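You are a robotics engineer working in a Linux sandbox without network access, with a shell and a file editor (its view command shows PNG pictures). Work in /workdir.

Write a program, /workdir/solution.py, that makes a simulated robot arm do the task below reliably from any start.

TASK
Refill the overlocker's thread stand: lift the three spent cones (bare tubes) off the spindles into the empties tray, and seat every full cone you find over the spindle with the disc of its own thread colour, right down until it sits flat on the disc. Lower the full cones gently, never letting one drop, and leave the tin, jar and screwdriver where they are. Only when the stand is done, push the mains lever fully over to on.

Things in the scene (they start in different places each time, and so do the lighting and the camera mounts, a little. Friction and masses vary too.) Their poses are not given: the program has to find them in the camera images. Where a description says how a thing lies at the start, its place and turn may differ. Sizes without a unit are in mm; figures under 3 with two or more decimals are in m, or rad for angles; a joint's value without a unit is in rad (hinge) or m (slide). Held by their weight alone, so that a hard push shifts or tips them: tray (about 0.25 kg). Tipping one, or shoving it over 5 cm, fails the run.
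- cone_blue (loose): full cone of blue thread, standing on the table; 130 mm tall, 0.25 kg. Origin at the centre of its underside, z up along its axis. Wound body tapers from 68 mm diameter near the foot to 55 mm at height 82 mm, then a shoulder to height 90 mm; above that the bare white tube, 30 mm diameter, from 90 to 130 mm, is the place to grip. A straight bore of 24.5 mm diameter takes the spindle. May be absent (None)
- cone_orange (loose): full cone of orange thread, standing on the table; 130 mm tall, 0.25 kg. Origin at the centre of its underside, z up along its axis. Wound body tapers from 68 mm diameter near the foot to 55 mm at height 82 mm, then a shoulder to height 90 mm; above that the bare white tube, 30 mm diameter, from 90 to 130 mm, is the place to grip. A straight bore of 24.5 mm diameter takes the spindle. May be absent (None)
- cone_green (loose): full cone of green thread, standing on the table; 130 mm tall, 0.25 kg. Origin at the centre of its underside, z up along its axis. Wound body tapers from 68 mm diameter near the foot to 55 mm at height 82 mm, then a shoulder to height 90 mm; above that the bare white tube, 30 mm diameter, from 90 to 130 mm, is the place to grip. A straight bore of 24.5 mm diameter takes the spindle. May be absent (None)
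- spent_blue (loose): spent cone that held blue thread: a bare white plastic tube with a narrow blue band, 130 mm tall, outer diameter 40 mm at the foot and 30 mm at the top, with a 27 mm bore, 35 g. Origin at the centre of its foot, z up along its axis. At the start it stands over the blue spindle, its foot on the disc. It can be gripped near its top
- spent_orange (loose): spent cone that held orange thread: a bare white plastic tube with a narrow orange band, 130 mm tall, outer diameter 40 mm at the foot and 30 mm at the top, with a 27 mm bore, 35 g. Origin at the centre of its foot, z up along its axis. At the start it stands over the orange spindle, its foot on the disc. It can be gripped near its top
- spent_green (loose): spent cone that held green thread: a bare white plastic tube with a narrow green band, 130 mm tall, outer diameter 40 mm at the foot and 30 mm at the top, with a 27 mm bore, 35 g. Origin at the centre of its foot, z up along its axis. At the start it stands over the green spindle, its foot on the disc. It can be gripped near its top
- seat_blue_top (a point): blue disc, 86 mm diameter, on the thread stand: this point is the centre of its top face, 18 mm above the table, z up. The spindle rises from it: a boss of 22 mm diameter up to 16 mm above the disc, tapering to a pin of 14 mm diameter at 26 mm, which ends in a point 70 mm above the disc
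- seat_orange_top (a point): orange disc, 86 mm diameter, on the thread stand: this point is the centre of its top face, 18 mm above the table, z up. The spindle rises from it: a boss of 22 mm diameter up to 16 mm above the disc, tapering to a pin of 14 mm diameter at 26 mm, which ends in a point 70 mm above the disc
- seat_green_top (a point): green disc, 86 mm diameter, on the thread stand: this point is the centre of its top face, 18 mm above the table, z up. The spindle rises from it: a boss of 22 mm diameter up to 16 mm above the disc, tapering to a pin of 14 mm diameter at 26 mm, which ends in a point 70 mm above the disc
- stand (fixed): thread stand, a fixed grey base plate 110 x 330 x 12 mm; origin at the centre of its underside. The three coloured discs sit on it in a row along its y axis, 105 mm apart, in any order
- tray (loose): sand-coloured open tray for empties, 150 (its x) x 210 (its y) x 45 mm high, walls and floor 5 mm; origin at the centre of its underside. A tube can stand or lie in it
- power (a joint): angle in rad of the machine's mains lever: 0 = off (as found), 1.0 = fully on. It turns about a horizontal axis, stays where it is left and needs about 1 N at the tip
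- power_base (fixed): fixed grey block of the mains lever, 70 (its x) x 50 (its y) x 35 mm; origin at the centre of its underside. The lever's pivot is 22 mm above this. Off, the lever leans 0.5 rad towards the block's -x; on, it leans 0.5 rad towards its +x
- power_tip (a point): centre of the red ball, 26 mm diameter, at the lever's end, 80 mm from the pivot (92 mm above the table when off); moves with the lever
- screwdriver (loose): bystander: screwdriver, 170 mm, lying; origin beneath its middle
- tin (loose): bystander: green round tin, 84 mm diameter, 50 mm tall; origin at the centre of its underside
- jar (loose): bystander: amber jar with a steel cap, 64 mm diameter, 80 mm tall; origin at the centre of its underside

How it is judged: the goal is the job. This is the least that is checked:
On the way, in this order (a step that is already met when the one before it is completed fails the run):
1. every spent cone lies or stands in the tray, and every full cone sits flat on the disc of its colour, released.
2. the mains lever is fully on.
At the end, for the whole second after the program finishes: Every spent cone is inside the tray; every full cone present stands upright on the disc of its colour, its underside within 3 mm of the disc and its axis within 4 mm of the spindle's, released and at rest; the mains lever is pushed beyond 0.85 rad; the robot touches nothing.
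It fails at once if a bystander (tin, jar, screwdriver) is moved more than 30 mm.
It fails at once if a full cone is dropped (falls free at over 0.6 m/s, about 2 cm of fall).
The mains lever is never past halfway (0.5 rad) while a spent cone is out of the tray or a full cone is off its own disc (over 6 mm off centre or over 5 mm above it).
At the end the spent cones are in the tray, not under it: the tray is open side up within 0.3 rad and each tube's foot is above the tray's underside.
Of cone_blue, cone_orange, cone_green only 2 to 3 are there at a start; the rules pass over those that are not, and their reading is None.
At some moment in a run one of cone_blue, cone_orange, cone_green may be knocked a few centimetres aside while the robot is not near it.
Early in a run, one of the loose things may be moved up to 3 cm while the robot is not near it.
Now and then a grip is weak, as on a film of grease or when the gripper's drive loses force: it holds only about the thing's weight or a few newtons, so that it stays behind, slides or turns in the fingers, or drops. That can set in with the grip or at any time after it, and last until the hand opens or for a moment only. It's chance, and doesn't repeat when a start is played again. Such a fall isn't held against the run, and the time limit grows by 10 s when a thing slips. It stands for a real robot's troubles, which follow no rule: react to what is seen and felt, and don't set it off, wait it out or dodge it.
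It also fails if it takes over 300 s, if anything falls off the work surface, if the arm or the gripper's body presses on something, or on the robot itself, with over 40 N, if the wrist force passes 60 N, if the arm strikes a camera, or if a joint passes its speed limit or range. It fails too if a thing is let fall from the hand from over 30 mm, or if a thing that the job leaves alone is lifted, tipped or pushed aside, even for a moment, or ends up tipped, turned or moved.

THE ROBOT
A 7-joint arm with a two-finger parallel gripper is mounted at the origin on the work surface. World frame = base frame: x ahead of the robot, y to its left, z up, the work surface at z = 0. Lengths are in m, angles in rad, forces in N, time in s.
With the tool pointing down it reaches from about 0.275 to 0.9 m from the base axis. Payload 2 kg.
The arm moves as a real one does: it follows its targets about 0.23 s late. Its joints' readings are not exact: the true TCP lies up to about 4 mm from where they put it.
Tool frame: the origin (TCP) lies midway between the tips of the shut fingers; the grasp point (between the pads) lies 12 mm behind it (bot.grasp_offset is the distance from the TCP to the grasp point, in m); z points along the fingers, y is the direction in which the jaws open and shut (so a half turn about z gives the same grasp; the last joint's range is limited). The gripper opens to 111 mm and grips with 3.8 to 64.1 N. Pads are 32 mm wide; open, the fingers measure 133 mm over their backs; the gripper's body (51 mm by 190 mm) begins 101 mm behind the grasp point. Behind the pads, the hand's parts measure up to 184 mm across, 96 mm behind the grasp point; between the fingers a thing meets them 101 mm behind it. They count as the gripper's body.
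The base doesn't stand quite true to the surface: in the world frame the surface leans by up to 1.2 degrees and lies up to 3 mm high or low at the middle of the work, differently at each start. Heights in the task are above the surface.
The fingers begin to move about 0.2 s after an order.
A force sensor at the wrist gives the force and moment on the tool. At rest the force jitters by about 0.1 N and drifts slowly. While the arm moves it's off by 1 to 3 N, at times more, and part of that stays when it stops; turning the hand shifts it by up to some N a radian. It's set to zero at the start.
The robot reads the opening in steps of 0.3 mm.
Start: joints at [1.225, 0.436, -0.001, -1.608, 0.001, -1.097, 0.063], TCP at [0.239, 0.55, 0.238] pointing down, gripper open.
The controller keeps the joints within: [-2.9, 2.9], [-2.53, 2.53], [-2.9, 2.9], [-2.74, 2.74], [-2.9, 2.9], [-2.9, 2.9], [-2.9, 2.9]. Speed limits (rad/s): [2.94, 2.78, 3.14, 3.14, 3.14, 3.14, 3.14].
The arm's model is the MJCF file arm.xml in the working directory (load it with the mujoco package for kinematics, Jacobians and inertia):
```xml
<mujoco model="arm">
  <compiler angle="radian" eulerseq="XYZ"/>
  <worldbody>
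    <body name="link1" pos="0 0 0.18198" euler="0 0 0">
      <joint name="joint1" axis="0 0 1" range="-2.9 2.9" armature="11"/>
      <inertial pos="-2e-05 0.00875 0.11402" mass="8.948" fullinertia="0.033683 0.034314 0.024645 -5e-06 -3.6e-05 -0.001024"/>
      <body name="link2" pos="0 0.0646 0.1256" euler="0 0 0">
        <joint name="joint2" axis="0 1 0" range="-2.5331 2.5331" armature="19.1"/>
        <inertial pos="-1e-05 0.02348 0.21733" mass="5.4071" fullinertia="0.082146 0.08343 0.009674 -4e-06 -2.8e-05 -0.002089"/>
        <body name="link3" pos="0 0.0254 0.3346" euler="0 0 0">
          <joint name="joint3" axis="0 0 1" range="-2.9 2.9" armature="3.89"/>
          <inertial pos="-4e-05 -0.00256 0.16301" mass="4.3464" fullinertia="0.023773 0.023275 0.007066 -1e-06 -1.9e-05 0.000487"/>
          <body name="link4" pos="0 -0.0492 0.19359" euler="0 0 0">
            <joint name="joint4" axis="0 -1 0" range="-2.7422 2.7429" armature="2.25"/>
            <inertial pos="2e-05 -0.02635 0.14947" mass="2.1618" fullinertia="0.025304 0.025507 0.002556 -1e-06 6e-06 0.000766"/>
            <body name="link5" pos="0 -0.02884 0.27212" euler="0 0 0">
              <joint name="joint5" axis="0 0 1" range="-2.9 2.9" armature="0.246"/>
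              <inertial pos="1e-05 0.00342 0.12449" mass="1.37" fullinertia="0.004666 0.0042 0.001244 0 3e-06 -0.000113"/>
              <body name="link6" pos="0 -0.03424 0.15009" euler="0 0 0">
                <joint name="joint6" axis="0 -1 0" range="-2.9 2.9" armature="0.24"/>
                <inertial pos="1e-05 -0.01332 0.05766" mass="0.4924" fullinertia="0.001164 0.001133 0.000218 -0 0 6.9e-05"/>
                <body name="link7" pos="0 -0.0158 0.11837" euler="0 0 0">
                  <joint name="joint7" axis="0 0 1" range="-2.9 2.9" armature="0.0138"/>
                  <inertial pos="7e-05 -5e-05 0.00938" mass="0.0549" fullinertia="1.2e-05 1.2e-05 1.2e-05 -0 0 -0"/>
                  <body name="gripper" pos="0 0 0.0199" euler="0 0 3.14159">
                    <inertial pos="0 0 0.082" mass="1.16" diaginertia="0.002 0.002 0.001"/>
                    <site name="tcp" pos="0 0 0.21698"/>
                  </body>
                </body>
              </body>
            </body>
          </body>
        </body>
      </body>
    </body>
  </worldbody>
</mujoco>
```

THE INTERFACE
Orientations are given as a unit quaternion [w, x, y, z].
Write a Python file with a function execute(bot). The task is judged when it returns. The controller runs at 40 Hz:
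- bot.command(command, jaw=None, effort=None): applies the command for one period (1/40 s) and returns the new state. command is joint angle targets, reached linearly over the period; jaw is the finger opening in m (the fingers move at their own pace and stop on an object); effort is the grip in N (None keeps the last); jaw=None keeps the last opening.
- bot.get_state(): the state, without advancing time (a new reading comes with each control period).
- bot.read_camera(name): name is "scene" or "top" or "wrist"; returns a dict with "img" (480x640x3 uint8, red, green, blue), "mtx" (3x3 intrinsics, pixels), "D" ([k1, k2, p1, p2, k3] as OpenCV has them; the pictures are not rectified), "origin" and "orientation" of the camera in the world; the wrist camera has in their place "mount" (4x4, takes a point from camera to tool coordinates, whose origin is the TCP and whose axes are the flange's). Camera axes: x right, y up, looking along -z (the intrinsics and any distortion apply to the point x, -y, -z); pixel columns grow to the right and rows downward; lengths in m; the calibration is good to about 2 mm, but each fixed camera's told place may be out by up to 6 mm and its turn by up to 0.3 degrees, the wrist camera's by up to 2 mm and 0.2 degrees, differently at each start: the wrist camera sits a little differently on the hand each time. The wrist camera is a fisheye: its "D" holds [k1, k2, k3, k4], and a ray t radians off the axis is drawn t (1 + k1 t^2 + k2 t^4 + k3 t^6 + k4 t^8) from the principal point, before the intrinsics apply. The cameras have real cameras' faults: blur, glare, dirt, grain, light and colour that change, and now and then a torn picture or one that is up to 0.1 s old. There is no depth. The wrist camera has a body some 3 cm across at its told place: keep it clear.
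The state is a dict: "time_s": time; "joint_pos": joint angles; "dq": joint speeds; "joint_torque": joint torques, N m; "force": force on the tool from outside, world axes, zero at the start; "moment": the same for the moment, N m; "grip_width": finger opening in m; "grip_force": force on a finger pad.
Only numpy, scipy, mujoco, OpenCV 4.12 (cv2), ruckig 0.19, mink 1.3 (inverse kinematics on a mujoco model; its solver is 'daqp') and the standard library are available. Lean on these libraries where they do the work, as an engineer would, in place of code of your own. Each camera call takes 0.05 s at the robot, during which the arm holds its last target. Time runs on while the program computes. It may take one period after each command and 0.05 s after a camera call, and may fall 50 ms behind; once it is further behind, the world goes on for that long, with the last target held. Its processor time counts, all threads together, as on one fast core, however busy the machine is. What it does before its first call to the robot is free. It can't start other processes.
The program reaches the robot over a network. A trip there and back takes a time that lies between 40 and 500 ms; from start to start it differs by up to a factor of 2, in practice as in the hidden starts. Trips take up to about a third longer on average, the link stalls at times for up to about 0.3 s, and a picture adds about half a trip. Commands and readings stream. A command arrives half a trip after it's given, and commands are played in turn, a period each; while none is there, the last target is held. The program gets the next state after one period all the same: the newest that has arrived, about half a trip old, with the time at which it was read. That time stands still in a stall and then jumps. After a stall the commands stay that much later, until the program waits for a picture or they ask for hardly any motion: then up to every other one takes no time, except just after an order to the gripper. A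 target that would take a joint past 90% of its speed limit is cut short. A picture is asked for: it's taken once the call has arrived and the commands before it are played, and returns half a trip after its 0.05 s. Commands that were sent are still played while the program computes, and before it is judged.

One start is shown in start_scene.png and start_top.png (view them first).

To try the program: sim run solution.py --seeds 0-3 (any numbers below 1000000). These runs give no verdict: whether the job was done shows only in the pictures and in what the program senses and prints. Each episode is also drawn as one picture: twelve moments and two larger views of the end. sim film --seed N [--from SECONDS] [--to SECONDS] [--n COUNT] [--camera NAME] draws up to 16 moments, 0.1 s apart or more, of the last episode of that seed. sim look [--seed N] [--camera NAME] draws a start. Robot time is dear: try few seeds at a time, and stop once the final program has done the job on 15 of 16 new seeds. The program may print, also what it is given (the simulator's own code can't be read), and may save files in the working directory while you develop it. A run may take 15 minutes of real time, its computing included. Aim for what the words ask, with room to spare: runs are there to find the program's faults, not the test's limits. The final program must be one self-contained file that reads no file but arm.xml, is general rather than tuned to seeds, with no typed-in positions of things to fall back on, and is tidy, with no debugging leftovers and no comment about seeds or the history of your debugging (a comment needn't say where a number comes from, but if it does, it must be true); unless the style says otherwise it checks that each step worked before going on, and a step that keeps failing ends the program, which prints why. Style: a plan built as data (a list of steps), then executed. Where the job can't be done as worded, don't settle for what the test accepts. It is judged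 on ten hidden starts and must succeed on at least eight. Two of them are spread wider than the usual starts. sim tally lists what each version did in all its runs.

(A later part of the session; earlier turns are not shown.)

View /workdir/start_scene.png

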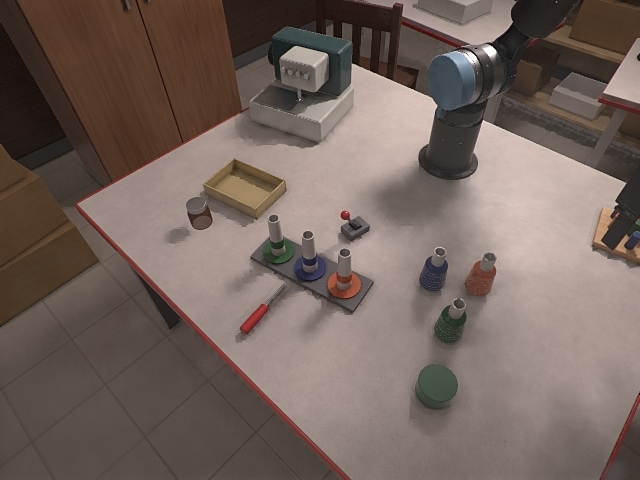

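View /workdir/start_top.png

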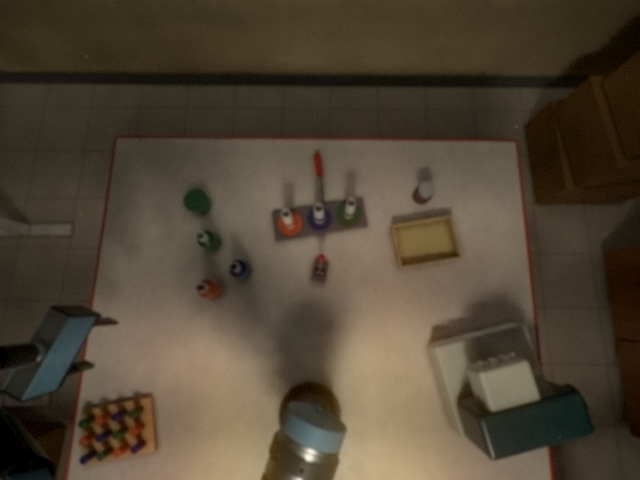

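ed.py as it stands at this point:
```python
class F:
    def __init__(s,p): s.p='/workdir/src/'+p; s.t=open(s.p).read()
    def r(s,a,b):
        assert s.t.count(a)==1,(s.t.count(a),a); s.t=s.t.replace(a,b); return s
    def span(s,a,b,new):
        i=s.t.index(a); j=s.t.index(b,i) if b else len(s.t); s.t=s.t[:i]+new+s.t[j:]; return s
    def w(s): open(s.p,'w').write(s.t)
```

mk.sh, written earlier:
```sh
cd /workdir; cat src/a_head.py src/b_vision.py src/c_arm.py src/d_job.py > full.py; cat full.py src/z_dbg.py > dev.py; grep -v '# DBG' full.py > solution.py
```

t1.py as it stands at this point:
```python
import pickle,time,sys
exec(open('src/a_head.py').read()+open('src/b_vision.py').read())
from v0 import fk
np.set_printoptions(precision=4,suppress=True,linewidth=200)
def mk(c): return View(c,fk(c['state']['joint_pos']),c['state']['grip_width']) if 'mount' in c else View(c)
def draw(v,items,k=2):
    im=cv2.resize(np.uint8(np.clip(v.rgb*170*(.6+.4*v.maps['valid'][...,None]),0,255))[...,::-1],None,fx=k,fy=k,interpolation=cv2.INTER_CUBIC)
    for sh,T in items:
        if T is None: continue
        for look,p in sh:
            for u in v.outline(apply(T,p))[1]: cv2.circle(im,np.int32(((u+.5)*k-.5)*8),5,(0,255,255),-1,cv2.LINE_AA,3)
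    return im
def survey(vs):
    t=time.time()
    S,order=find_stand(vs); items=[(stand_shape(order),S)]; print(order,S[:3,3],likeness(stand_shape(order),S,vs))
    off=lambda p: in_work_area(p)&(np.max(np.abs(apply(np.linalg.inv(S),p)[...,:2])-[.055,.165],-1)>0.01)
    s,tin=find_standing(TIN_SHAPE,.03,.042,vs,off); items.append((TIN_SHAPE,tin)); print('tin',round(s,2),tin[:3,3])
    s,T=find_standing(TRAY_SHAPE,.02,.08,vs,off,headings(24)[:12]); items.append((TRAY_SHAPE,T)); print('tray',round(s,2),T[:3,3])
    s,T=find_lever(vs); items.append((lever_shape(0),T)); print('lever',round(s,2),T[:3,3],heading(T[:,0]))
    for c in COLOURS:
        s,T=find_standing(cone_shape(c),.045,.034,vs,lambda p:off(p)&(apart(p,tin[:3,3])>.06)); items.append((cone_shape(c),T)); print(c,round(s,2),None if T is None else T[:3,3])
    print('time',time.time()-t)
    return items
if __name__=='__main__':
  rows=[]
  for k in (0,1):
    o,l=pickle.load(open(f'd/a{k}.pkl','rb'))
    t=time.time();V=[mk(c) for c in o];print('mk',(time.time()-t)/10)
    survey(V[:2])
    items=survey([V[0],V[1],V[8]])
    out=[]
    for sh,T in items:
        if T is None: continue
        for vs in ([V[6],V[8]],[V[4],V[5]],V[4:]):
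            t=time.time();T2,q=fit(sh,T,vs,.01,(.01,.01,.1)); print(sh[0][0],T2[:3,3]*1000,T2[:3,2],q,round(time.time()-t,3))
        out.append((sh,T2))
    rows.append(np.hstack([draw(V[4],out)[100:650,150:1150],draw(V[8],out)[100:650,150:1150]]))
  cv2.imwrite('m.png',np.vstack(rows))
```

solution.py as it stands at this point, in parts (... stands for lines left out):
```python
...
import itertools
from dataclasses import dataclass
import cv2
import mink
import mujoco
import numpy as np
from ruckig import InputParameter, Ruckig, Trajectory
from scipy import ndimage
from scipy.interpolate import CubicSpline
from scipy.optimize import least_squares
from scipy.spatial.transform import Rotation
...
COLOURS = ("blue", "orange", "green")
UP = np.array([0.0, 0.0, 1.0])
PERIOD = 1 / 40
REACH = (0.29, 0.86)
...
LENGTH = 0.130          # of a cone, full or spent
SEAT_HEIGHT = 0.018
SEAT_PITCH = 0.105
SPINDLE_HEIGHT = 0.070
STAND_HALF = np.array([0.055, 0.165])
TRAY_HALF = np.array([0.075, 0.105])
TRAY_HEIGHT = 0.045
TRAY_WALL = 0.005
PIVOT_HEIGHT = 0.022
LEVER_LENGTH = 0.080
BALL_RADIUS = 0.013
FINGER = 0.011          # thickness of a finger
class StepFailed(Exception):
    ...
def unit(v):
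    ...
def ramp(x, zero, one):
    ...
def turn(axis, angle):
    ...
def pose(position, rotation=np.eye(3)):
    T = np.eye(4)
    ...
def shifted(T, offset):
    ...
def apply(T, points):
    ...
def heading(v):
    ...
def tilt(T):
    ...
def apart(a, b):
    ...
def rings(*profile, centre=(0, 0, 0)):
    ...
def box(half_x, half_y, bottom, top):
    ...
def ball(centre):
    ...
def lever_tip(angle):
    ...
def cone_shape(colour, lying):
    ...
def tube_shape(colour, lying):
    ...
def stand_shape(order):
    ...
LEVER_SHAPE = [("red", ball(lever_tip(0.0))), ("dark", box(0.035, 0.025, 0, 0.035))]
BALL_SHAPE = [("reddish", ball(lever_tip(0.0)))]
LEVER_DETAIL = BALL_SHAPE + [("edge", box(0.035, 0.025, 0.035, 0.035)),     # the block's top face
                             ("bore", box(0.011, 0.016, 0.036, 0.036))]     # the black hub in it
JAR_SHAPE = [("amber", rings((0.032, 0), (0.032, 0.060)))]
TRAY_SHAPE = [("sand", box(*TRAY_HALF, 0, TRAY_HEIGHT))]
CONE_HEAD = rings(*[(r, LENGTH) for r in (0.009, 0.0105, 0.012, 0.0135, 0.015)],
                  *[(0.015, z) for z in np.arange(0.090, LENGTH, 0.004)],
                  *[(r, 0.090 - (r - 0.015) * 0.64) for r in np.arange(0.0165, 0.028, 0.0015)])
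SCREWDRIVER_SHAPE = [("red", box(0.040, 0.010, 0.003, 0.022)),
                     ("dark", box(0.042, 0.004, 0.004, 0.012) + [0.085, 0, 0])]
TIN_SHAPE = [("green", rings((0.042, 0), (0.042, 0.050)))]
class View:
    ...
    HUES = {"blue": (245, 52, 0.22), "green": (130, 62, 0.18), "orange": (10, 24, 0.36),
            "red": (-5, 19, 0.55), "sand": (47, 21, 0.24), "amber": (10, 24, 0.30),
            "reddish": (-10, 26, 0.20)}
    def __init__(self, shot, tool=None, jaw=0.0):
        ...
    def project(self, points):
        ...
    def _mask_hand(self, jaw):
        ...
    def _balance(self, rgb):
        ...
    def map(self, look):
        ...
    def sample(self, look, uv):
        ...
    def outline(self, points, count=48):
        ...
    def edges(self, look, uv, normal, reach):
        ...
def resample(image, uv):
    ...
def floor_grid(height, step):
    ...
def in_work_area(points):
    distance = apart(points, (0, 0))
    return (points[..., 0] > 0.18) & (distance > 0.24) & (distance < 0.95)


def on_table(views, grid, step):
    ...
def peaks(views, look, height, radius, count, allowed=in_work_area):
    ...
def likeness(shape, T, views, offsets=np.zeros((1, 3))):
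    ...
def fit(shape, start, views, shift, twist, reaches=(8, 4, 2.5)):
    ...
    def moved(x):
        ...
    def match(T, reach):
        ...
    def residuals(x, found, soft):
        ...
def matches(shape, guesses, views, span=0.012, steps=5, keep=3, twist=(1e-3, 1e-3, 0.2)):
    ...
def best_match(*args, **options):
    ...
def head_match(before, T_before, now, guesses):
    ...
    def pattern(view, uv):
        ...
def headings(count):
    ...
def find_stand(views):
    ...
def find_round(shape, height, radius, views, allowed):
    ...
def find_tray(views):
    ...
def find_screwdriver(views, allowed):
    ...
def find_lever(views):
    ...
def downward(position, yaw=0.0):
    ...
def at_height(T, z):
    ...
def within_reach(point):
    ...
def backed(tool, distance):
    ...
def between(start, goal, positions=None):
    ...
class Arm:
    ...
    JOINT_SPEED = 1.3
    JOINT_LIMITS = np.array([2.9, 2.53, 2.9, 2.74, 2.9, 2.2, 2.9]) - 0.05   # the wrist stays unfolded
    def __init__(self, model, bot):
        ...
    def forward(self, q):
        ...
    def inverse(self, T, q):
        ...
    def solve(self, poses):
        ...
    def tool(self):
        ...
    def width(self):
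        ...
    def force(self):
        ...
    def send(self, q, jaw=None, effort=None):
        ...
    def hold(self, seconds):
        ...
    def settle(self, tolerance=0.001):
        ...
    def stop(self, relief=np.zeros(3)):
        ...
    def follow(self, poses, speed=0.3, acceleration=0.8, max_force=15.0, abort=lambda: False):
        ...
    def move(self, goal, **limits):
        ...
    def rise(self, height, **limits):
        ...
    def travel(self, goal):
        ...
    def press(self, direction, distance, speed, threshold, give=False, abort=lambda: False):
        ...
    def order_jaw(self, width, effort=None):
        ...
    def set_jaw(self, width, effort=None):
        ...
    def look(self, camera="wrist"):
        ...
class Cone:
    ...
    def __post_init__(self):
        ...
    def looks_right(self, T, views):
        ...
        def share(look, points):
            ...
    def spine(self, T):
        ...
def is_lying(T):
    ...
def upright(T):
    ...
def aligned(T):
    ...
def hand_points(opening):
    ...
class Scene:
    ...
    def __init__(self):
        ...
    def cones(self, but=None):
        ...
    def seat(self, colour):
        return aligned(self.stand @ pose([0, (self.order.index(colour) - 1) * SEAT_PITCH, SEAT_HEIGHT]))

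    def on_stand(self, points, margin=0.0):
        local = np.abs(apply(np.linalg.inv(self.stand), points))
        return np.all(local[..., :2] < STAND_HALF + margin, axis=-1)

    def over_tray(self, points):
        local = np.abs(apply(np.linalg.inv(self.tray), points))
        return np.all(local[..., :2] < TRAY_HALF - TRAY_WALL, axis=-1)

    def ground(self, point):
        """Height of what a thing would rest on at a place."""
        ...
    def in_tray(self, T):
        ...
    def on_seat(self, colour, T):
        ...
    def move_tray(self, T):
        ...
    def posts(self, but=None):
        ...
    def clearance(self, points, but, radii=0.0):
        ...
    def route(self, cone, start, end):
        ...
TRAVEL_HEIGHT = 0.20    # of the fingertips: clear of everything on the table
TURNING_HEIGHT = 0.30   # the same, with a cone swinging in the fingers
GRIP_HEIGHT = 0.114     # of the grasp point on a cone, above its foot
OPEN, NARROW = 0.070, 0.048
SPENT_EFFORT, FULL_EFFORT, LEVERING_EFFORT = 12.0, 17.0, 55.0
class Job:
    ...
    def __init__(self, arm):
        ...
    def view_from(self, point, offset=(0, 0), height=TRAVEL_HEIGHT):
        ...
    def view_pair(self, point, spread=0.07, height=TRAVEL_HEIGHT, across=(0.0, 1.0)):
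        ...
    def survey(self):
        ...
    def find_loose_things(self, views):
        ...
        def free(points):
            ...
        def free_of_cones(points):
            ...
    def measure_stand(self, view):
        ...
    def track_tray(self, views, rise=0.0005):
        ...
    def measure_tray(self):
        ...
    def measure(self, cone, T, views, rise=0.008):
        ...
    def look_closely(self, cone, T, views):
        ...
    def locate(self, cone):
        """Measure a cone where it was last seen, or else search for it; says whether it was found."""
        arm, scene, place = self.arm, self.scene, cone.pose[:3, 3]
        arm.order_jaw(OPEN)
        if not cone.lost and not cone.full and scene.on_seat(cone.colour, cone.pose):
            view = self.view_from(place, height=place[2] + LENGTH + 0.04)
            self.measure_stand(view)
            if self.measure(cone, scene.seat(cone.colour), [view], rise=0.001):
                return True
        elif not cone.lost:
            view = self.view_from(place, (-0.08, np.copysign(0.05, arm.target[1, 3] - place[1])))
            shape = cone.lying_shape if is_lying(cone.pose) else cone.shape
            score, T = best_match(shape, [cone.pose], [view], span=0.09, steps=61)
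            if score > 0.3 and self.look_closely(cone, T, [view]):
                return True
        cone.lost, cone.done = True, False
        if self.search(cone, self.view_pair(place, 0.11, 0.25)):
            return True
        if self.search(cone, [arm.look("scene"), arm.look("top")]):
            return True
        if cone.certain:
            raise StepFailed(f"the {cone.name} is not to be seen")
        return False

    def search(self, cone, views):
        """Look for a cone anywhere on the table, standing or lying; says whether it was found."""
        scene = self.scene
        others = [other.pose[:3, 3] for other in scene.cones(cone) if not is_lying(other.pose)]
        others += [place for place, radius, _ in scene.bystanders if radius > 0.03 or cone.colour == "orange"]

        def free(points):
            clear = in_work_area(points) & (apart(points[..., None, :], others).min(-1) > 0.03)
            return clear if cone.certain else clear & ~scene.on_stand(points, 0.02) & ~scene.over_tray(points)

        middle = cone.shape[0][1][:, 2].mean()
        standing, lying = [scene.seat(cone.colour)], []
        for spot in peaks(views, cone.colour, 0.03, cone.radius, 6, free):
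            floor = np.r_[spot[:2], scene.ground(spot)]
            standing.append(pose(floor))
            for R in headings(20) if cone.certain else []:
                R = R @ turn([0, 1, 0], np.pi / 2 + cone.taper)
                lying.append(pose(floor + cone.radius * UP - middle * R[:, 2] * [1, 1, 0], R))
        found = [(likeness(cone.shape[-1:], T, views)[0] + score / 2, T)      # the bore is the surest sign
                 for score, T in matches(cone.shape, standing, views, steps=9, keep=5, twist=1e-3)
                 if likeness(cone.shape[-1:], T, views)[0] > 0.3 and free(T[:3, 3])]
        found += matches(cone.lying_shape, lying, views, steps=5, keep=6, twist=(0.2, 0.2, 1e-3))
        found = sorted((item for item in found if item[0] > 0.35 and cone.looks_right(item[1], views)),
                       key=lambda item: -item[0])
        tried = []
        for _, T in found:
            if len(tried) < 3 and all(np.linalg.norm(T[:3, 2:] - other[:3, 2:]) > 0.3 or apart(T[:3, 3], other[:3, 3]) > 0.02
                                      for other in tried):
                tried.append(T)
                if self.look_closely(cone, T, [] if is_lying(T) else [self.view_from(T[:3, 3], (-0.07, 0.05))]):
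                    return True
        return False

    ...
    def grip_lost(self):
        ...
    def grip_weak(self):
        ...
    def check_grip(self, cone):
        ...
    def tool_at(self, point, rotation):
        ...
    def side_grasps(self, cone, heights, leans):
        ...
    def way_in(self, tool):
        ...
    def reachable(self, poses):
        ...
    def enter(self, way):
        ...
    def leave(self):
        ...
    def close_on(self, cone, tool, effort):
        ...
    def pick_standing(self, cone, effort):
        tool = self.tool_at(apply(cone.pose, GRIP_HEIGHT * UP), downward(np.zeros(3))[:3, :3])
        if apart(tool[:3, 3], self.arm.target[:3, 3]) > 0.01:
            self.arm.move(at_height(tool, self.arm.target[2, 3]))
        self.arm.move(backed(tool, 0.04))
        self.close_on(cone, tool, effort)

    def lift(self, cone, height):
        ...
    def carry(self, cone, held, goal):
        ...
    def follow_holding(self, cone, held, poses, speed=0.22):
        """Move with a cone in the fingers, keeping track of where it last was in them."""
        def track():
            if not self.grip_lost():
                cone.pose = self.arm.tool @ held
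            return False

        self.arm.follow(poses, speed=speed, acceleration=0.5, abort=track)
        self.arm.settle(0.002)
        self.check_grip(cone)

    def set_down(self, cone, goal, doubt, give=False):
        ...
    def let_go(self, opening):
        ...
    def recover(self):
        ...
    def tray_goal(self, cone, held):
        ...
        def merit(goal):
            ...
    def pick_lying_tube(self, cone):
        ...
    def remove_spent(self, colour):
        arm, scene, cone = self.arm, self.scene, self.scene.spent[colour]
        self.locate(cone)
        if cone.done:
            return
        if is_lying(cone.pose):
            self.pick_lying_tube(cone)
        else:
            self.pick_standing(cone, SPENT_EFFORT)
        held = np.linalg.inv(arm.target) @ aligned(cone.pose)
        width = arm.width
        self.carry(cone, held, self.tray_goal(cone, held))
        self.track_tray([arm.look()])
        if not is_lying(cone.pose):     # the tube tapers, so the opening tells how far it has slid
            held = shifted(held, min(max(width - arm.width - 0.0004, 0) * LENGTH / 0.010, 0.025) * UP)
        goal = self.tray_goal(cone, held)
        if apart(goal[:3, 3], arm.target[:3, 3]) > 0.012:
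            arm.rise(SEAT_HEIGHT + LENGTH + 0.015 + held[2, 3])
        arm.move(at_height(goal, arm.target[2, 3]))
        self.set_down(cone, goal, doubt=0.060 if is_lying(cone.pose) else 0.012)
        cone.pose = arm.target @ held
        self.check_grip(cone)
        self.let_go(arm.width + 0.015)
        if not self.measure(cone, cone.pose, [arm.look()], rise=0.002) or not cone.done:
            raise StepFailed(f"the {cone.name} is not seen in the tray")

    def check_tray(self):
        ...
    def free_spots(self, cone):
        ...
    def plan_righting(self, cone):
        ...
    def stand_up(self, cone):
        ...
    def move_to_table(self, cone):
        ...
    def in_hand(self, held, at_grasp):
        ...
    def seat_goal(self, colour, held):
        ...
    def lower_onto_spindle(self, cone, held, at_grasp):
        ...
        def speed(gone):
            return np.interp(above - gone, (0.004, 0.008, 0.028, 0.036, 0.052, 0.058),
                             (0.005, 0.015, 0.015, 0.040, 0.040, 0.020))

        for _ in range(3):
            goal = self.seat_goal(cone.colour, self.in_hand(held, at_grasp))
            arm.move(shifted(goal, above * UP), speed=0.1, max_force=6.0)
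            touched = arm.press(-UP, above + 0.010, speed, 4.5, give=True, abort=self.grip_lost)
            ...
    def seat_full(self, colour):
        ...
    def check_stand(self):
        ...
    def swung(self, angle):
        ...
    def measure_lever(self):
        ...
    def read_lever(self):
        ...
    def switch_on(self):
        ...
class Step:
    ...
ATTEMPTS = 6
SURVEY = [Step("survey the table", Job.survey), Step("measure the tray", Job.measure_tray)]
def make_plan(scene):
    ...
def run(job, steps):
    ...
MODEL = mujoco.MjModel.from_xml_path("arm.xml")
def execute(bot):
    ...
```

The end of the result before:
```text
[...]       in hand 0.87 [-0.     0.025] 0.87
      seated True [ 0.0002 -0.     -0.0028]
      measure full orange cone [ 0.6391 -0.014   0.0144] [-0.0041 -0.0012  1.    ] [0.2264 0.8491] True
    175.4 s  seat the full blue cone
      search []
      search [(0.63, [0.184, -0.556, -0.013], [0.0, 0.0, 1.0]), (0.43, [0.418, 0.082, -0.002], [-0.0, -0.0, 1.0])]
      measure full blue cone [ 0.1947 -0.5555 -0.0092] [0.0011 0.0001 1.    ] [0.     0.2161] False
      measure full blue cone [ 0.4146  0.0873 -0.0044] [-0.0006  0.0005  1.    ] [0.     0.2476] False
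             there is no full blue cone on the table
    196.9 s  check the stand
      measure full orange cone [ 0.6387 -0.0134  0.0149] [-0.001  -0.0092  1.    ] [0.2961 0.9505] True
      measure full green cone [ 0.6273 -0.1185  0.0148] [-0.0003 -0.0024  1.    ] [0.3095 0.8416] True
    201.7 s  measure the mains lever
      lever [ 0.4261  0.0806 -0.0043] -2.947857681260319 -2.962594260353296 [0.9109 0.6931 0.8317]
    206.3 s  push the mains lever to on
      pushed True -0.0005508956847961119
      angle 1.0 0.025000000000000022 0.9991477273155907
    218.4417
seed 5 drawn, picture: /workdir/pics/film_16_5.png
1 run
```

```bash
cd /workdir; python - <<'E'
from ed import F
f=F('b_vision.py')
f.r('''    distance = apart(points, (0, 0))
    return (points[..., 0] > 0.18) & (distance > 0.24) & (distance < 0.95)''','''    """The sector ahead of the robot, without the table's cluttered back corners."""
    distance, bearing = apart(points, (0, 0)), np.arctan2(points[..., 1], points[..., 0])
    return (distance > 0.24) & (distance < 0.95) & (bearing > -1.05) & (bearing < 1.25)''').w()
f=F('d_job.py')
f.r('''            return clear if cone.certain else clear & ~scene.on_stand(points, 0.02) & ~scene.over_tray(points)''','''            if cone.certain:
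                return clear
            return clear & ~scene.on_stand(points, 0.02) & (apart(points, scene.supply) < 0.45)''')
f.r('''        others += [place for place, radius''','''        others.append(scene.lever[:3, 3])
        others += [place for place, radius''')
f.r('''    def over_tray(self, points):''','''    def over_tray(self, points):''').r("local[..., :2] < TRAY_HALF - TRAY_WALL,","local[..., :2] < TRAY_HALF,")
f.r('''        self.arm.move(backed(tool, 0.04))
''','''        if self.scene.clearance(apply(tool, hand_points(OPEN)), cone) < 0.010:
            self.arm.order_jaw(NARROW)
        self.arm.move(backed(tool, 0.04))
''')
f.r('''            arm.move(shifted(goal, above * UP), speed=0.1, max_force=6.0)
''','''            self.check_grip(cone)
            arm.move(shifted(goal, above * UP), speed=0.1, max_force=6.0, abort=self.grip_lost)
''')
f.w()
E
sh mk.sh; sed -n '/^# -* the scene/,$p' solution.py
```

```text
# ---------------------------------------------------------------- the scene

@dataclass(eq=False)
class Cone:
    """A full or a spent cone, and what is known of it."""
    colour: str
    full: bool
    pose: np.ndarray = None     # None: not seen
    certain: bool = False       # seen well enough to be sure that it exists
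    lost: bool = False          # it left the fingers somewhere near `pose`
    done: bool = False          # seen in its final place

    def __post_init__(self):
        self.name = f"{'full' if self.full else 'spent'} {self.colour} cone"
        shape = cone_shape if self.full else tube_shape
        self.shape, self.lying_shape = shape(self.colour, False), shape(self.colour, True)
        self.radius = 0.034 if self.full else 0.020
        self.taper = 0.085 if self.full else 0.038      # how far the axis dips when it lies

    def looks_right(self, T, views):
        """Whether the thread, and on a lying cone the bare tube, show where a pose has them."""
        def share(look, points):
            return max(view.sample(look, view.project(apply(T, points))).mean() for view in views)

        if not is_lying(T):
            return not self.full or share(self.colour, rings((0.023, 0.085))) > 0.2
        if self.full:
            coloured, bare = np.linspace(0.015, 0.075, 7), [np.linspace(0.103, 0.122, 5)]
        else:
            coloured, bare = np.linspace(0.037, 0.048, 3), [np.linspace(0.008, 0.020, 4), np.linspace(0.068, 0.120, 8)]
        return (share(self.colour, np.outer(coloured, UP)) > 0.5
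                and all(share("white", np.outer(heights, UP)) > 0.6 for heights in bare))

    def spine(self, T):
        """Points along the axis, and the cone's radius at each."""
        z = np.linspace(0, LENGTH, 7)
        return apply(T, np.outer(z, UP)), np.interp(z, (0, LENGTH), (self.radius, 0.017))


def is_lying(T):
    return tilt(T) > 0.7


def upright(T):
    """The upright pose of a cone whose top is where a pose has it."""
    return pose(apply(T, LENGTH * UP) - LENGTH * UP)


def aligned(T):
    """A round thing's pose with its x axis as near the world's x as can be (downward, if it lies)."""
    axis = T[:3, 2]
    y = unit(np.cross(axis, -UP if is_lying(T) else [1.0, 0, 0]))
    return pose(T[:3, 3], np.c_[np.cross(y, axis), y, axis])


def hand_points(opening):
    """Points on the fingers, the gripper's body, the camera and the wrist, in the tool frame."""
    finger = opening / 2 + FINGER
    return np.vstack([
        list(itertools.product((-0.016, 0, 0.016), (-finger, finger), np.linspace(-0.11, 0, 6))),
        list(itertools.product((-0.026, 0.026), np.linspace(-0.095, 0.095, 11), (-0.108, -0.14, -0.18))),
        box(0.016, 0.016, -0.016, 0.016) + [0.077, -0.024, -0.196],
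        rings((0.06, -0.25), (0.07, -0.35))[::4]])


class Scene:
    """Where things are, as far as the robot has seen."""

    def __init__(self):
        self.stand = self.order = self.tray = self.lever = None
        self.lever_angle = 0.0  # None: pushed, and not read since
        self.supply = None      # the middle of where the full cones stood
        self.bystanders = []    # (place, radius, height)
        self.spent = {colour: Cone(colour, full=False) for colour in COLOURS}
        self.full = {colour: Cone(colour, full=True) for colour in COLOURS}

    def cones(self, but=None):
        return [cone for cone in (*self.spent.values(), *self.full.values())
                if cone is not but and cone.pose is not None and not cone.lost]

    def seat(self, colour):
        return aligned(self.stand @ pose([0, (self.order.index(colour) - 1) * SEAT_PITCH, SEAT_HEIGHT]))

    def on_stand(self, points, margin=0.0):
        local = np.abs(apply(np.linalg.inv(self.stand), points))
        return np.all(local[..., :2] < STAND_HALF + margin, axis=-1)

    def over_tray(self, points):
        local = np.abs(apply(np.linalg.inv(self.tray), points))
        return np.all(local[..., :2] < TRAY_HALF, axis=-1)

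    def ground(self, point):
        """Height of what a thing would rest on at a place."""
        if self.on_stand(point):
            return self.stand[2, 3] + SEAT_HEIGHT
        if self.over_tray(point):
            return self.tray[2, 3] + TRAY_WALL
        return apply(self.stand, apply(np.linalg.inv(self.stand), point) * [1, 1, 0])[2]

    def in_tray(self, T):
        ends = apply(T, [[0, 0, 0], [0, 0, LENGTH]])
        return self.over_tray(ends).all() and ends[:, 2].min() < self.tray[2, 3] + TRAY_HEIGHT

    def on_seat(self, colour, T):
        error = apply(T, LENGTH * UP) - apply(self.seat(colour), LENGTH * UP)
        return np.linalg.norm(error[:2]) < 0.008 and abs(error[2]) < 0.008 and not is_lying(T)

    def move_tray(self, T):
        """Take a new pose for the tray, and for the tubes that are in it."""
        for cone in self.spent.values():
            if cone.done:
                cone.pose = T @ np.linalg.inv(self.tray) @ cone.pose
        self.tray = T

    def posts(self, but=None):
        """Everything on the table as upright cylinders: rows of x, y, radius and top."""
        floor = self.stand[2, 3]
        rows = [(*place[:2], radius, floor + height) for place, radius, height in self.bystanders]
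        rows.append((*self.lever[:2, 3], 0.043, floor + 0.035))
        rows.append((*apply(self.lever, lever_tip(0.0))[:2], 0.018, floor + 0.106))
        for colour in COLOURS:
            x, y, z = self.seat(colour)[:3, 3]
            rows += [(x, y, 0.055, z), (x, y, 0.011, z + SPINDLE_HEIGHT)]
        corners = (TRAY_HALF - TRAY_WALL / 2) * [[1, 1], [1, -1], [-1, -1], [-1, 1], [1, 1]]
        wall = np.vstack([np.linspace(a, b, 14) for a, b in zip(corners, corners[1:])])
        rows += [(x, y, 0.004, z) for x, y, z in apply(self.tray, np.c_[wall, [TRAY_HEIGHT] * len(wall)])]
        for cone in self.cones(but):
            rise = np.sin(tilt(cone.pose))
            rows += [(x, y, r, z + r * rise) for (x, y, z), r in zip(*cone.spine(cone.pose))]
        return np.array(rows)

    def clearance(self, points, but, radii=0.0):
        """The least distance of balls about the points from anything but one cone."""
        posts, radii = self.posts(but), np.reshape(radii, (-1, 1))
        beside = apart(points[:, None], posts) - posts[:, 2]
        return (np.maximum(beside, points[:, 2:] - posts[:, 3]) - radii).min()

    def route(self, cone, start, end):
        """The curve from start to end that passes over the least, and the highest top near it."""
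        posts = self.posts(cone)
        for other in self.cones(cone):
            if other.full and not other.done:   # it may have been knocked aside since it was seen
                posts = np.vstack([posts, (*other.pose[:2, 3], 0.09, other.pose[2, 3] + LENGTH)])
        s = np.linspace(0, 1, 30)[:, None]
        side = unit(np.cross(UP, end - start))
        bends = np.linspace(-0.2, 0.2, 9)
        curves = np.array([start + s * (end - start) + 3 * s * (1 - s) * ((1 - s) * a + s * b) * side
                           for a in bends for b in bends])
        gaps = apart(curves[:, :, None], posts) - posts[:, 2] - cone.radius
        steps = np.linalg.norm(np.gradient(curves[..., :2], axis=1), axis=-1)
        reach = apart(curves, (0, 0))
        outside = np.maximum(REACH[0] + 0.02 - reach, 0) + np.maximum(reach - REACH[1] + 0.05, 0)
        risk = (ramp(gaps, 0.04, 0.0) * (posts[:, 3] + 0.04)).max(-1)
        best = np.argmin((steps * (1 + 60 * risk + 1000 * outside)).sum(-1))
        along = np.r_[0, np.cumsum(apart(curves[best, 1:], curves[best, :-1]) + 1e-9)]
        curve = CubicSpline(along, curves[best])(np.linspace(0, along[-1], 40))
        return curve, max(posts[gaps[best].min(0) < 0.022, 3], default=0.03)


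# ---------------------------------------------------------------- the job

TRAVEL_HEIGHT = 0.20    # of the fingertips: clear of everything on the table
TURNING_HEIGHT = 0.30   # the same, with a cone swinging in the fingers
GRIP_HEIGHT = 0.114     # of the grasp point on a cone, above its foot
OPEN, NARROW = 0.070, 0.048
SPENT_EFFORT, FULL_EFFORT, LEVERING_EFFORT = 12.0, 17.0, 55.0


class Job:
    """The actions that the plan's steps name."""

    def __init__(self, arm):
        self.arm, self.scene = arm, Scene()
        self.survey_views, self.stand_views = [], []
        self.attempt = 0        # how often the present step has failed
        self.effort = 0.0       # of the present grip; 0 while the hand is open
        self.lifted = None      # while a cone is off the ground: it, its pose and the tool's at the grasp
        self.retreat = []       # while the hand is among things: the poses that lead out

    # ---- looking

    def view_from(self, point, offset=(0, 0), height=TRAVEL_HEIGHT):
        """A wrist view; a new attempt looks from a little aside, past any dirt on the lens."""
        aside = [(0, 0), (0, 0), (-0.03, 0.05), (-0.03, -0.05), (0.02, 0.04)][self.attempt % 5]
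        self.arm.travel(downward([*(point[:2] + offset + aside), height]))
        return self.arm.look()

    def view_pair(self, point, spread=0.07, height=TRAVEL_HEIGHT, across=(0.0, 1.0)):
        """Two views with the camera to either side of a point, the nearer side first."""
        under_camera = np.array([-0.07, -0.024])
        side = np.multiply(across, spread)
        side *= np.copysign(1, (self.arm.target[:2, 3] - point[:2] - under_camera) @ side)
        return [self.view_from(point, under_camera + offset, height) for offset in (side, -side)]

    def survey(self):
        arm, scene = self.arm, self.scene
        views = [arm.look("scene"), arm.look("top")]
        scene.stand, scene.order = find_stand(views)
        centre = scene.stand[:3, 3]
        arm.order_jaw(OPEN)
        views.append(self.view_from((centre + arm.target[:3, 3]) / 2, (0.0, 0.0), 0.24))
        views.append(self.view_from(centre, (-0.08, 0.0), 0.22))
        self.survey_views, self.stand_views = views, []
        self.measure_stand(views[-1])
        scene.tray, scene.lever = find_tray(views), find_lever(views)

        self.find_loose_things(views)

    def find_loose_things(self, views):
        scene = self.scene
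        scene.bystanders = []

        def free(points):
            clear = in_work_area(points) & ~scene.on_stand(points, 0.01) & ~scene.over_tray(points)
            for place, radius, _ in scene.bystanders + [(scene.lever[:3, 3], 0.04, 0)]:
                clear &= apart(points, place) > radius + 0.015
            return clear

        def free_of_cones(points):
            places = [cone.pose[:3, 3] for cone in scene.cones()]
            return free(points) & (apart(points[:, None], places).min(-1) > 0.06)

        score, tin = find_round(TIN_SHAPE, 0.03, 0.042, views, free)
        if score > 0.3:
            scene.bystanders.append((tin[:3, 3], 0.045, 0.05))
        for colour in COLOURS:
            spent, full = scene.spent[colour], scene.full[colour]
            spent.pose, spent.certain = scene.seat(colour), True
            score, T = find_round(full.shape, 0.045, 0.034, views, free)
            full.pose, full.certain = T if score > 0.3 else None, score > 0.55
        places = [cone.pose[:3, 3] for cone in scene.full.values() if cone.pose is not None]
        if not places:
            raise StepFailed("no full cone is to be seen")
        scene.supply = np.mean(places, axis=0)
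        scene.bystanders += [(place, 0.015, 0.025) for place in find_screwdriver(views, free_of_cones)]
        score, jar = find_round(JAR_SHAPE, 0.03, 0.032, views, free_of_cones)
        if score > 0.12:
            scene.bystanders.append((jar[:3, 3], 0.04, 0.08))

    def measure_stand(self, view):
        scene, views = self.scene, self.stand_views[-4:] + [view]
        T, quality = fit(stand_shape(scene.order), scene.stand, views, 0.008, (0.015, 0.005, 0.05))
        if quality.mean() < 0.3:
            raise StepFailed("the discs of the stand do not show clearly")
        scene.stand, self.stand_views = T, views

    def track_tray(self, views, rise=0.0005):
        """Find the tray again, near where it was; `rise` is how far its height may be off."""
        scene = self.scene
        guesses = [scene.tray @ pose(np.zeros(3), turn(UP, a)) for a in (0, -0.15, 0.15)]
        _, T = best_match(TRAY_SHAPE, guesses, views, span=0.045, steps=16, keep=1)
        T, quality = max((fit(TRAY_SHAPE, start, views, (0.015, 0.015, rise), (rise, rise, 0.1), (14, 8, 4, 2.5))
                          for start in (scene.tray, at_height(T, scene.tray[2, 3]))), key=lambda item: item[1][0])
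        if quality[0] > 0.5:
            scene.move_tray(T)
        return quality[0] > 0.5

    def measure_tray(self):
        if not self.track_tray(self.view_pair(self.scene.tray[:3, 3]), rise=0.01):
            raise StepFailed("the tray's outline does not show clearly")

    def measure(self, cone, T, views, rise=0.008):
        """Fit a cone to close views from a good guess; keeps the pose and says so if it is there."""
        if is_lying(T):
            T, quality = fit(cone.lying_shape, aligned(T), views, 0.008, (0.1, 0.1, 1e-3), (5, 3, 2.5))
            there = quality.min() > 0.3 and cone.looks_right(T, views)
        else:
            T, quality = fit(cone.shape, upright(T), views, (0.005, 0.005, rise), (0.008, 0.008, 1e-3), (5, 3, 2.5))
            there = quality[-1] > 0.42 and cone.looks_right(T, views)
        if there:
            cone.pose, cone.lost, cone.certain = T, False, True
            cone.done = self.scene.on_seat(cone.colour, T) if cone.full else self.scene.in_tray(T)
        return there

    def look_closely(self, cone, T, views):
        """Add the views that a grasp needs, and measure the cone."""
        if is_lying(T):
            across = unit(np.cross(UP, T[:3, 2]))[:2]
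            return self.measure(cone, T, self.view_pair(apply(T, LENGTH / 2 * UP), 0.08, 0.175, across))
        top = apply(T, LENGTH * UP)
        return self.measure(cone, T, views + [self.view_from(top, height=max(top[2] + 0.045, 0.18))])

    def locate(self, cone):
        """Measure a cone where it was last seen, or else search for it; says whether it was found."""
        arm, scene, place = self.arm, self.scene, cone.pose[:3, 3]
        arm.order_jaw(OPEN)
        if not cone.lost and not cone.full and scene.on_seat(cone.colour, cone.pose):
            view = self.view_from(place, height=place[2] + LENGTH + 0.04)
            self.measure_stand(view)
            if self.measure(cone, scene.seat(cone.colour), [view], rise=0.001):
                return True
        elif not cone.lost:
            view = self.view_from(place, (-0.08, np.copysign(0.05, arm.target[1, 3] - place[1])))
            shape = cone.lying_shape if is_lying(cone.pose) else cone.shape
            score, T = best_match(shape, [cone.pose], [view], span=0.09, steps=61)
            if score > 0.3 and self.look_closely(cone, T, [view]):
                return True
        cone.lost, cone.done = True, False
< truncated lines 299-497 >
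...p.pi / 2 + cone.taper)
                T = scene.tray @ pose([x, y - sign * LENGTH / 2, TRAY_WALL + cone.radius], R)
                goals.append(T @ np.linalg.inv(held))
        else:
            for x, y in itertools.product((0.033, 0.0, -0.033), (-0.062, 0.0, 0.062)):
                goals.append(downward(apply(scene.tray, [x, y, TRAY_WALL]) + held[2, 3] * UP))

        def merit(goal):
            points, radii = cone.spine(goal @ held)
            room = min(scene.clearance(points, cone, radii),
                       scene.clearance(apply(goal, hand_points(NARROW)), cone))
            return min(room, 0.010) + 0.01 * (apart(goal[:3, 3], scene.stand[:3, 3]) + 2 * apart(goal[:3, 3], (0, 0)))

        return max(goals, key=merit)

    def pick_lying_tube(self, cone):
        grasps = sorted(self.side_grasps(cone, (0.100, 0.030, 0.080), (0.0,)), key=lambda g: -min(g[0], 0.012))
        for room, tool in grasps:
            if room > -0.003 and self.reachable(self.way_in(tool)):
                self.arm.order_jaw(0.056)
                self.enter(self.way_in(tool))
                self.close_on(cone, tool, 2 * SPENT_EFFORT)
                return
        raise StepFailed(f"there is no room for the hand at the {cone.name}")

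    def remove_spent(self, colour):
        arm, scene, cone = self.arm, self.scene, self.scene.spent[colour]
        self.locate(cone)
        if cone.done:
            return
        if is_lying(cone.pose):
            self.pick_lying_tube(cone)
        else:
            self.pick_standing(cone, SPENT_EFFORT)
        held = np.linalg.inv(arm.target) @ aligned(cone.pose)
        width = arm.width
        self.carry(cone, held, self.tray_goal(cone, held))
        self.track_tray([arm.look()])
        if not is_lying(cone.pose):     # the tube tapers, so the opening tells how far it has slid
            held = shifted(held, min(max(width - arm.width - 0.0004, 0) * LENGTH / 0.010, 0.025) * UP)
        goal = self.tray_goal(cone, held)
        if apart(goal[:3, 3], arm.target[:3, 3]) > 0.012:
            arm.rise(SEAT_HEIGHT + LENGTH + 0.015 + held[2, 3])
        arm.move(at_height(goal, arm.target[2, 3]))
        self.set_down(cone, goal, doubt=0.060 if is_lying(cone.pose) else 0.012)
        cone.pose = arm.target @ held
        self.check_grip(cone)
        self.let_go(arm.width + 0.015)
        if not self.measure(cone, cone.pose, [arm.look()], rise=0.002) or not cone.done:
            raise StepFailed(f"the {cone.name} is not seen in the tray")

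    def check_tray(self):
        views = self.view_pair(self.scene.tray[:3, 3])
        self.track_tray(views)
        for cone in self.scene.spent.values():
            if not self.measure(cone, cone.pose, views) or not cone.done:
                cone.done = False
                self.remove_spent(cone.colour)

    # ---- full cones

    def free_spots(self, cone):
        """Places on the bare table to stand a cone on, near it and with room around, best first."""
        spots = floor_grid(0.0, 0.04).reshape(-1, 3)
        reach, posts = apart(spots, (0, 0)), self.scene.posts(cone)
        room = (apart(spots[:, None], posts) - posts[:, 2]).min(1)
        merit = 4 * np.minimum(room, 0.12) - apart(spots, cone.pose[:3, 3])
        usable = (reach > 0.42) & (reach < 0.7) & (spots[:, 0] > 0.3) & ~self.scene.over_tray(spots)
        return [np.r_[p[:2], self.scene.ground(p)] for p in spots[usable][np.argsort(-merit[usable])[:4]]]

    def plan_righting(self, cone):
        """The ways in to grip a lying cone and to stand it down again, and its pose in the hand."""
        grasps = self.side_grasps(cone, (GRIP_HEIGHT,), (0.7, 0.5, 0.3, 0.1))
        for room, tool in sorted(grasps, key=lambda g: -min(g[0], 0.012)):
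            pick = self.way_in(tool)
            if room < -0.003 or not self.reachable(pick):
                continue
            held = np.linalg.inv(tool) @ aligned(cone.pose)
            for spot, side in itertools.product(self.free_spots(cone), (1.6, -1.6, 2.2, -2.2, 1.0, -1.0)):
                goal = pose(spot, turn(UP, heading(spot) + side)) @ np.linalg.inv(held)
                place = self.way_in(goal)
                swept = np.vstack([apply(T, hand_points(OPEN)) for T in place[2:]])
                if self.scene.clearance(swept, cone) > 0.02 and self.reachable(place):
                    return pick, place, held
        raise StepFailed(f"there is no way to stand the {cone.name} up")

    def stand_up(self, cone):
        arm = self.arm
        pick, place, held = self.plan_righting(cone)
        arm.order_jaw(0.056)
        self.enter(pick)
        self.close_on(cone, pick[-1], LEVERING_EFFORT)
        self.lift(cone, TURNING_HEIGHT)
        self.retreat = [pick[0]]
        self.follow_holding(cone, held, between(arm.target, pick[0]))
        self.retreat = []
        self.follow_holding(cone, held, between(arm.target, place[0]))
        self.retreat = [place[0]]
        self.follow_holding(cone, held, between(arm.target, at_height(place[-1], TURNING_HEIGHT)))
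        self.retreat = place[-2::-1]
        self.set_down(cone, place[-1], doubt=0.030)
        cone.pose = pose((place[-1] @ held)[:3, 3])
        self.check_grip(cone)
        self.let_go(OPEN)

    def move_to_table(self, cone):
        """Stand a cone that has come down on something, and may be leaning, on the bare table."""
        spot = self.free_spots(cone)[0]
        self.pick_standing(cone, FULL_EFFORT)
        held = np.linalg.inv(self.arm.target) @ cone.pose
        goal = downward(spot + held[2, 3] * UP)
        self.carry(cone, held, goal)
        self.set_down(cone, goal, doubt=0.025)
        self.check_grip(cone)
        self.let_go(OPEN)
        cone.pose = pose(spot)

    def in_hand(self, held, at_grasp):
        """The held cone's pose in the tool frame, corrected if it has slid or swung since the grasp."""
        view = self.arm.look()
        pads = held @ pose(GRIP_HEIGHT * UP)
        changes = list(itertools.product(np.arange(-0.010, 0.026, 0.001), np.linspace(-0.3, 0.3, 25)))
        guesses = [held] + [pads @ pose(np.zeros(3), turn([0, 1, 0], swing)) @ pose(-(GRIP_HEIGHT + slide) * UP)
                            for slide, swing in changes]
        scores = head_match(at_grasp, at_grasp.tool @ held, view, view.tool @ np.array(guesses))
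        best = np.argmax(scores)
        return guesses[best] if scores[best] > max(scores[0] + 0.08, 0.6) else held

    def seat_goal(self, colour, held):
        """The tool pose that puts a held cone on its disc."""
        seat = self.scene.seat(colour)
        if tilt(downward(np.zeros(3)) @ held) > 0.06:
            return seat @ np.linalg.inv(held)
        return downward(seat[:3, 3] - apply(downward(np.zeros(3)), held[:3, 3]))

    def lower_onto_spindle(self, cone, held, at_grasp):
        """Thread a held cone on its spindle until the disc takes its weight."""
        arm, above = self.arm, SPINDLE_HEIGHT + 0.008

        def speed(gone):
            return np.interp(above - gone, (0.004, 0.008, 0.028, 0.036, 0.052, 0.058),
                             (0.005, 0.015, 0.015, 0.040, 0.040, 0.020))

        for _ in range(3):
            goal = self.seat_goal(cone.colour, self.in_hand(held, at_grasp))
            self.check_grip(cone)
            arm.move(shifted(goal, above * UP), speed=0.1, max_force=6.0, abort=self.grip_lost)
            touched = arm.press(-UP, above + 0.010, speed, 4.5, give=True, abort=self.grip_lost)
            cone.pose = self.scene.seat(cone.colour)
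            self.check_grip(cone)
            if arm.target[2, 3] - goal[2, 3] < 0.008:
                return
            arm.rise(goal[2, 3] + above + 0.01, speed=0.06, max_force=30.0)
            self.check_grip(cone)
        raise StepFailed(f"the {cone.name} does not go down over its spindle")

    def seat_full(self, colour):
        arm, scene, cone = self.arm, self.scene, self.scene.full[colour]
        others = [other for other in scene.full.values() if other is not cone and other.pose is not None]
        if cone.pose is None:
            cone.pose, cone.lost = pose(scene.supply), True
        if not self.locate(cone):
            cone.pose = None
            if len(others) < 2:
                raise StepFailed("fewer than two full cones are to be seen")
            print(f"         there is no {cone.name} on the table")
            return
        if is_lying(cone.pose):
            self.stand_up(cone)
            self.locate(cone)
        elif not cone.done and scene.on_stand(cone.pose[:3, 3], cone.radius - 0.005):
            self.move_to_table(cone)
            self.locate(cone)
        if cone.done:
            return
        if is_lying(cone.pose):
            raise StepFailed(f"the {cone.name} has fallen over again")
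        self.pick_standing(cone, FULL_EFFORT)
        view = arm.look()
        T, _ = fit(cone.shape, aligned(cone.pose), [view], (0.003, 0.003, 0.0003), (0.005, 0.005, 1e-3), (5, 2.5))
        held = np.linalg.inv(view.tool) @ T
        self.carry(cone, held, self.seat_goal(colour, held))
        self.lower_onto_spindle(cone, held, view)
        self.let_go(OPEN)
        if not self.measure(cone, cone.pose, [arm.look()], rise=0.002) or not cone.done:
            raise StepFailed(f"the {cone.name} is not seen seated")

    def check_stand(self):
        views = self.view_pair(self.scene.stand[:3, 3], 0.08)
        for cone in self.scene.full.values():
            if cone.pose is not None and not (self.measure(cone, cone.pose, views) and cone.done):
                cone.done = False
                self.seat_full(cone.colour)

    # ---- the lever

    def swung(self, angle):
        """The lever block's pose, turned about the vertical through the ball's off place."""
        tip = pose(lever_tip(0.0))
        return self.scene.lever @ tip @ pose(np.zeros(3), turn(UP, angle)) @ np.linalg.inv(tip)

    def measure_lever(self):
        """Fix the ball from two views, then the direction in which the block lies from it."""
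        scene = self.scene
        views = self.view_pair(scene.lever[:3, 3], 0.06)
        _, T = best_match(BALL_SHAPE, [scene.lever], views, span=0.02, steps=11, twist=1e-3)
        scene.lever, quality = fit(BALL_SHAPE, T, views, 0.008, 1e-3)
        if quality[0] < 0.5:
            raise StepFailed("the lever's ball does not show clearly")
        T = max(map(self.swung, np.linspace(-0.7, 0.7, 47)), key=lambda T: likeness(LEVER_DETAIL[1:], T, views)[0])
        scene.lever, quality = fit(LEVER_DETAIL, T, views, 0.003, (1e-3, 1e-3, 0.05), (3, 2.5))

    def read_lever(self):
        """Read the lever's angle from how far its ball has gone, and the direction from where to."""
        scene = self.scene
        view = self.view_from(scene.lever[:3, 3], (-0.10, -0.024))
        options = list(itertools.product(np.linspace(0, 1.1, 56), np.linspace(-0.4, 0.4, 33)))
        travel = np.array([lever_tip(angle) - lever_tip(0.0) for angle, _ in options])
        offsets = Rotation.from_rotvec(np.outer([swing for _, swing in options], UP)).apply(travel)
        scores = likeness(BALL_SHAPE, scene.lever, [view], offsets @ scene.lever[:3, :3].T)
        if scores.max() < 0.4:
            raise StepFailed("the lever's ball is not to be seen")
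        scene.lever_angle, swing = options[scores.argmax()]
        if scene.lever_angle > 0.4:
            scene.lever = self.swung(swing)

    def switch_on(self):
        """Push the ball over with the back of the shut fingers, until the lever's stop is felt."""
        arm, scene = self.arm, self.scene
        arm.order_jaw(0.0, FULL_EFFORT)
        if scene.lever_angle is None:
            self.read_lever()
        angle, scene.lever_angle = scene.lever_angle, None
        along = unit(scene.lever[:3, 0] * [1, 1, 0])
        yaw = heading(along) % np.pi - np.pi / 2
        level = apply(scene.lever, lever_tip(0.0))[2] - 0.009
        touch, end = (at_height(downward(apply(scene.lever, lever_tip(a)) - (BALL_RADIUS + FINGER) * along, yaw), level)
                      for a in (angle, 1.0))
        starts = [shifted(touch, -gap * along + side * np.cross(UP, along))
                  for gap in (0.008, 0.005, 0.002) for side in (0.0, -0.006, 0.006)]
        spindles = np.array([scene.seat(colour)[:3, 3] for colour in COLOURS])
        start = max(starts, key=lambda T: min(apart(apply(T, box(0.016, FINGER, 0, 0))[:, None], spindles).min(), 0.038))
        arm.travel(at_height(start, TRAVEL_HEIGHT))
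        arm.move(shifted(start, 0.03 * UP), speed=0.15, max_force=8.0)
        arm.move(start, speed=0.04, max_force=8.0)
        if angle < 0.8:
            arm.move(shifted(start, ((end - start)[:3, 3] @ along - 0.008) * along), speed=0.04)
        stopped = arm.press(along, 0.035, lambda gone: 0.007, 4.0)
        arm.move(shifted(arm.target, -0.012 * along))
        arm.rise(TRAVEL_HEIGHT)
        self.read_lever()
        if scene.lever_angle < 0.92:
            raise StepFailed(f"the lever stands at {scene.lever_angle:.2f} rad")


# ---------------------------------------------------------------- the plan

@dataclass
class Step:
    title: str
    action: object      # a method of Job
    args: tuple = ()


ATTEMPTS = 6
SURVEY = [Step("survey the table", Job.survey), Step("measure the tray", Job.measure_tray)]


def make_plan(scene):
    """The steps of the job: spent cones nearest the tray first, then the full ones."""
    nearest_tray = sorted(COLOURS, key=lambda c: apart(scene.seat(c)[:3, 3], scene.tray[:3, 3]))
    seen_first = sorted(nearest_tray, key=lambda c: scene.full[c].pose is None)
    return [
        *(Step(f"move the spent {c} cone to the tray", Job.remove_spent, (c,)) for c in nearest_tray),
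        Step("check the tray", Job.check_tray),
        *(Step(f"seat the full {c} cone", Job.seat_full, (c,)) for c in seen_first),
        Step("check the stand", Job.check_stand),
        Step("measure the mains lever", Job.measure_lever),
        Step("push the mains lever to on", Job.switch_on),
    ]


def run(job, steps):
    """Do the steps in turn; says whether all of them worked."""
    for step in steps:
        print(f"{job.arm.state['time_s']:5.1f} s  {step.title}")
        for attempt in range(ATTEMPTS):
            job.attempt = attempt
            try:
                step.action(job, *step.args)
                break
            except StepFailed as failure:
                print(f"         attempt {attempt + 1} failed: {failure}")
            try:
                job.recover()
            except StepFailed as failure:
                print(f"         while getting clear: {failure}")
        else:
            print(f"Stopped: could not {step.title}.")
            return False
    return True


MODEL = mujoco.MjModel.from_xml_path("arm.xml")


def execute(bot):
    job = Job(Arm(MODEL, bot))
    if run(job, SURVEY) and run(job, make_plan(job.scene)):
        print(f"{job.arm.state['time_s']:5.1f} s  done")
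```

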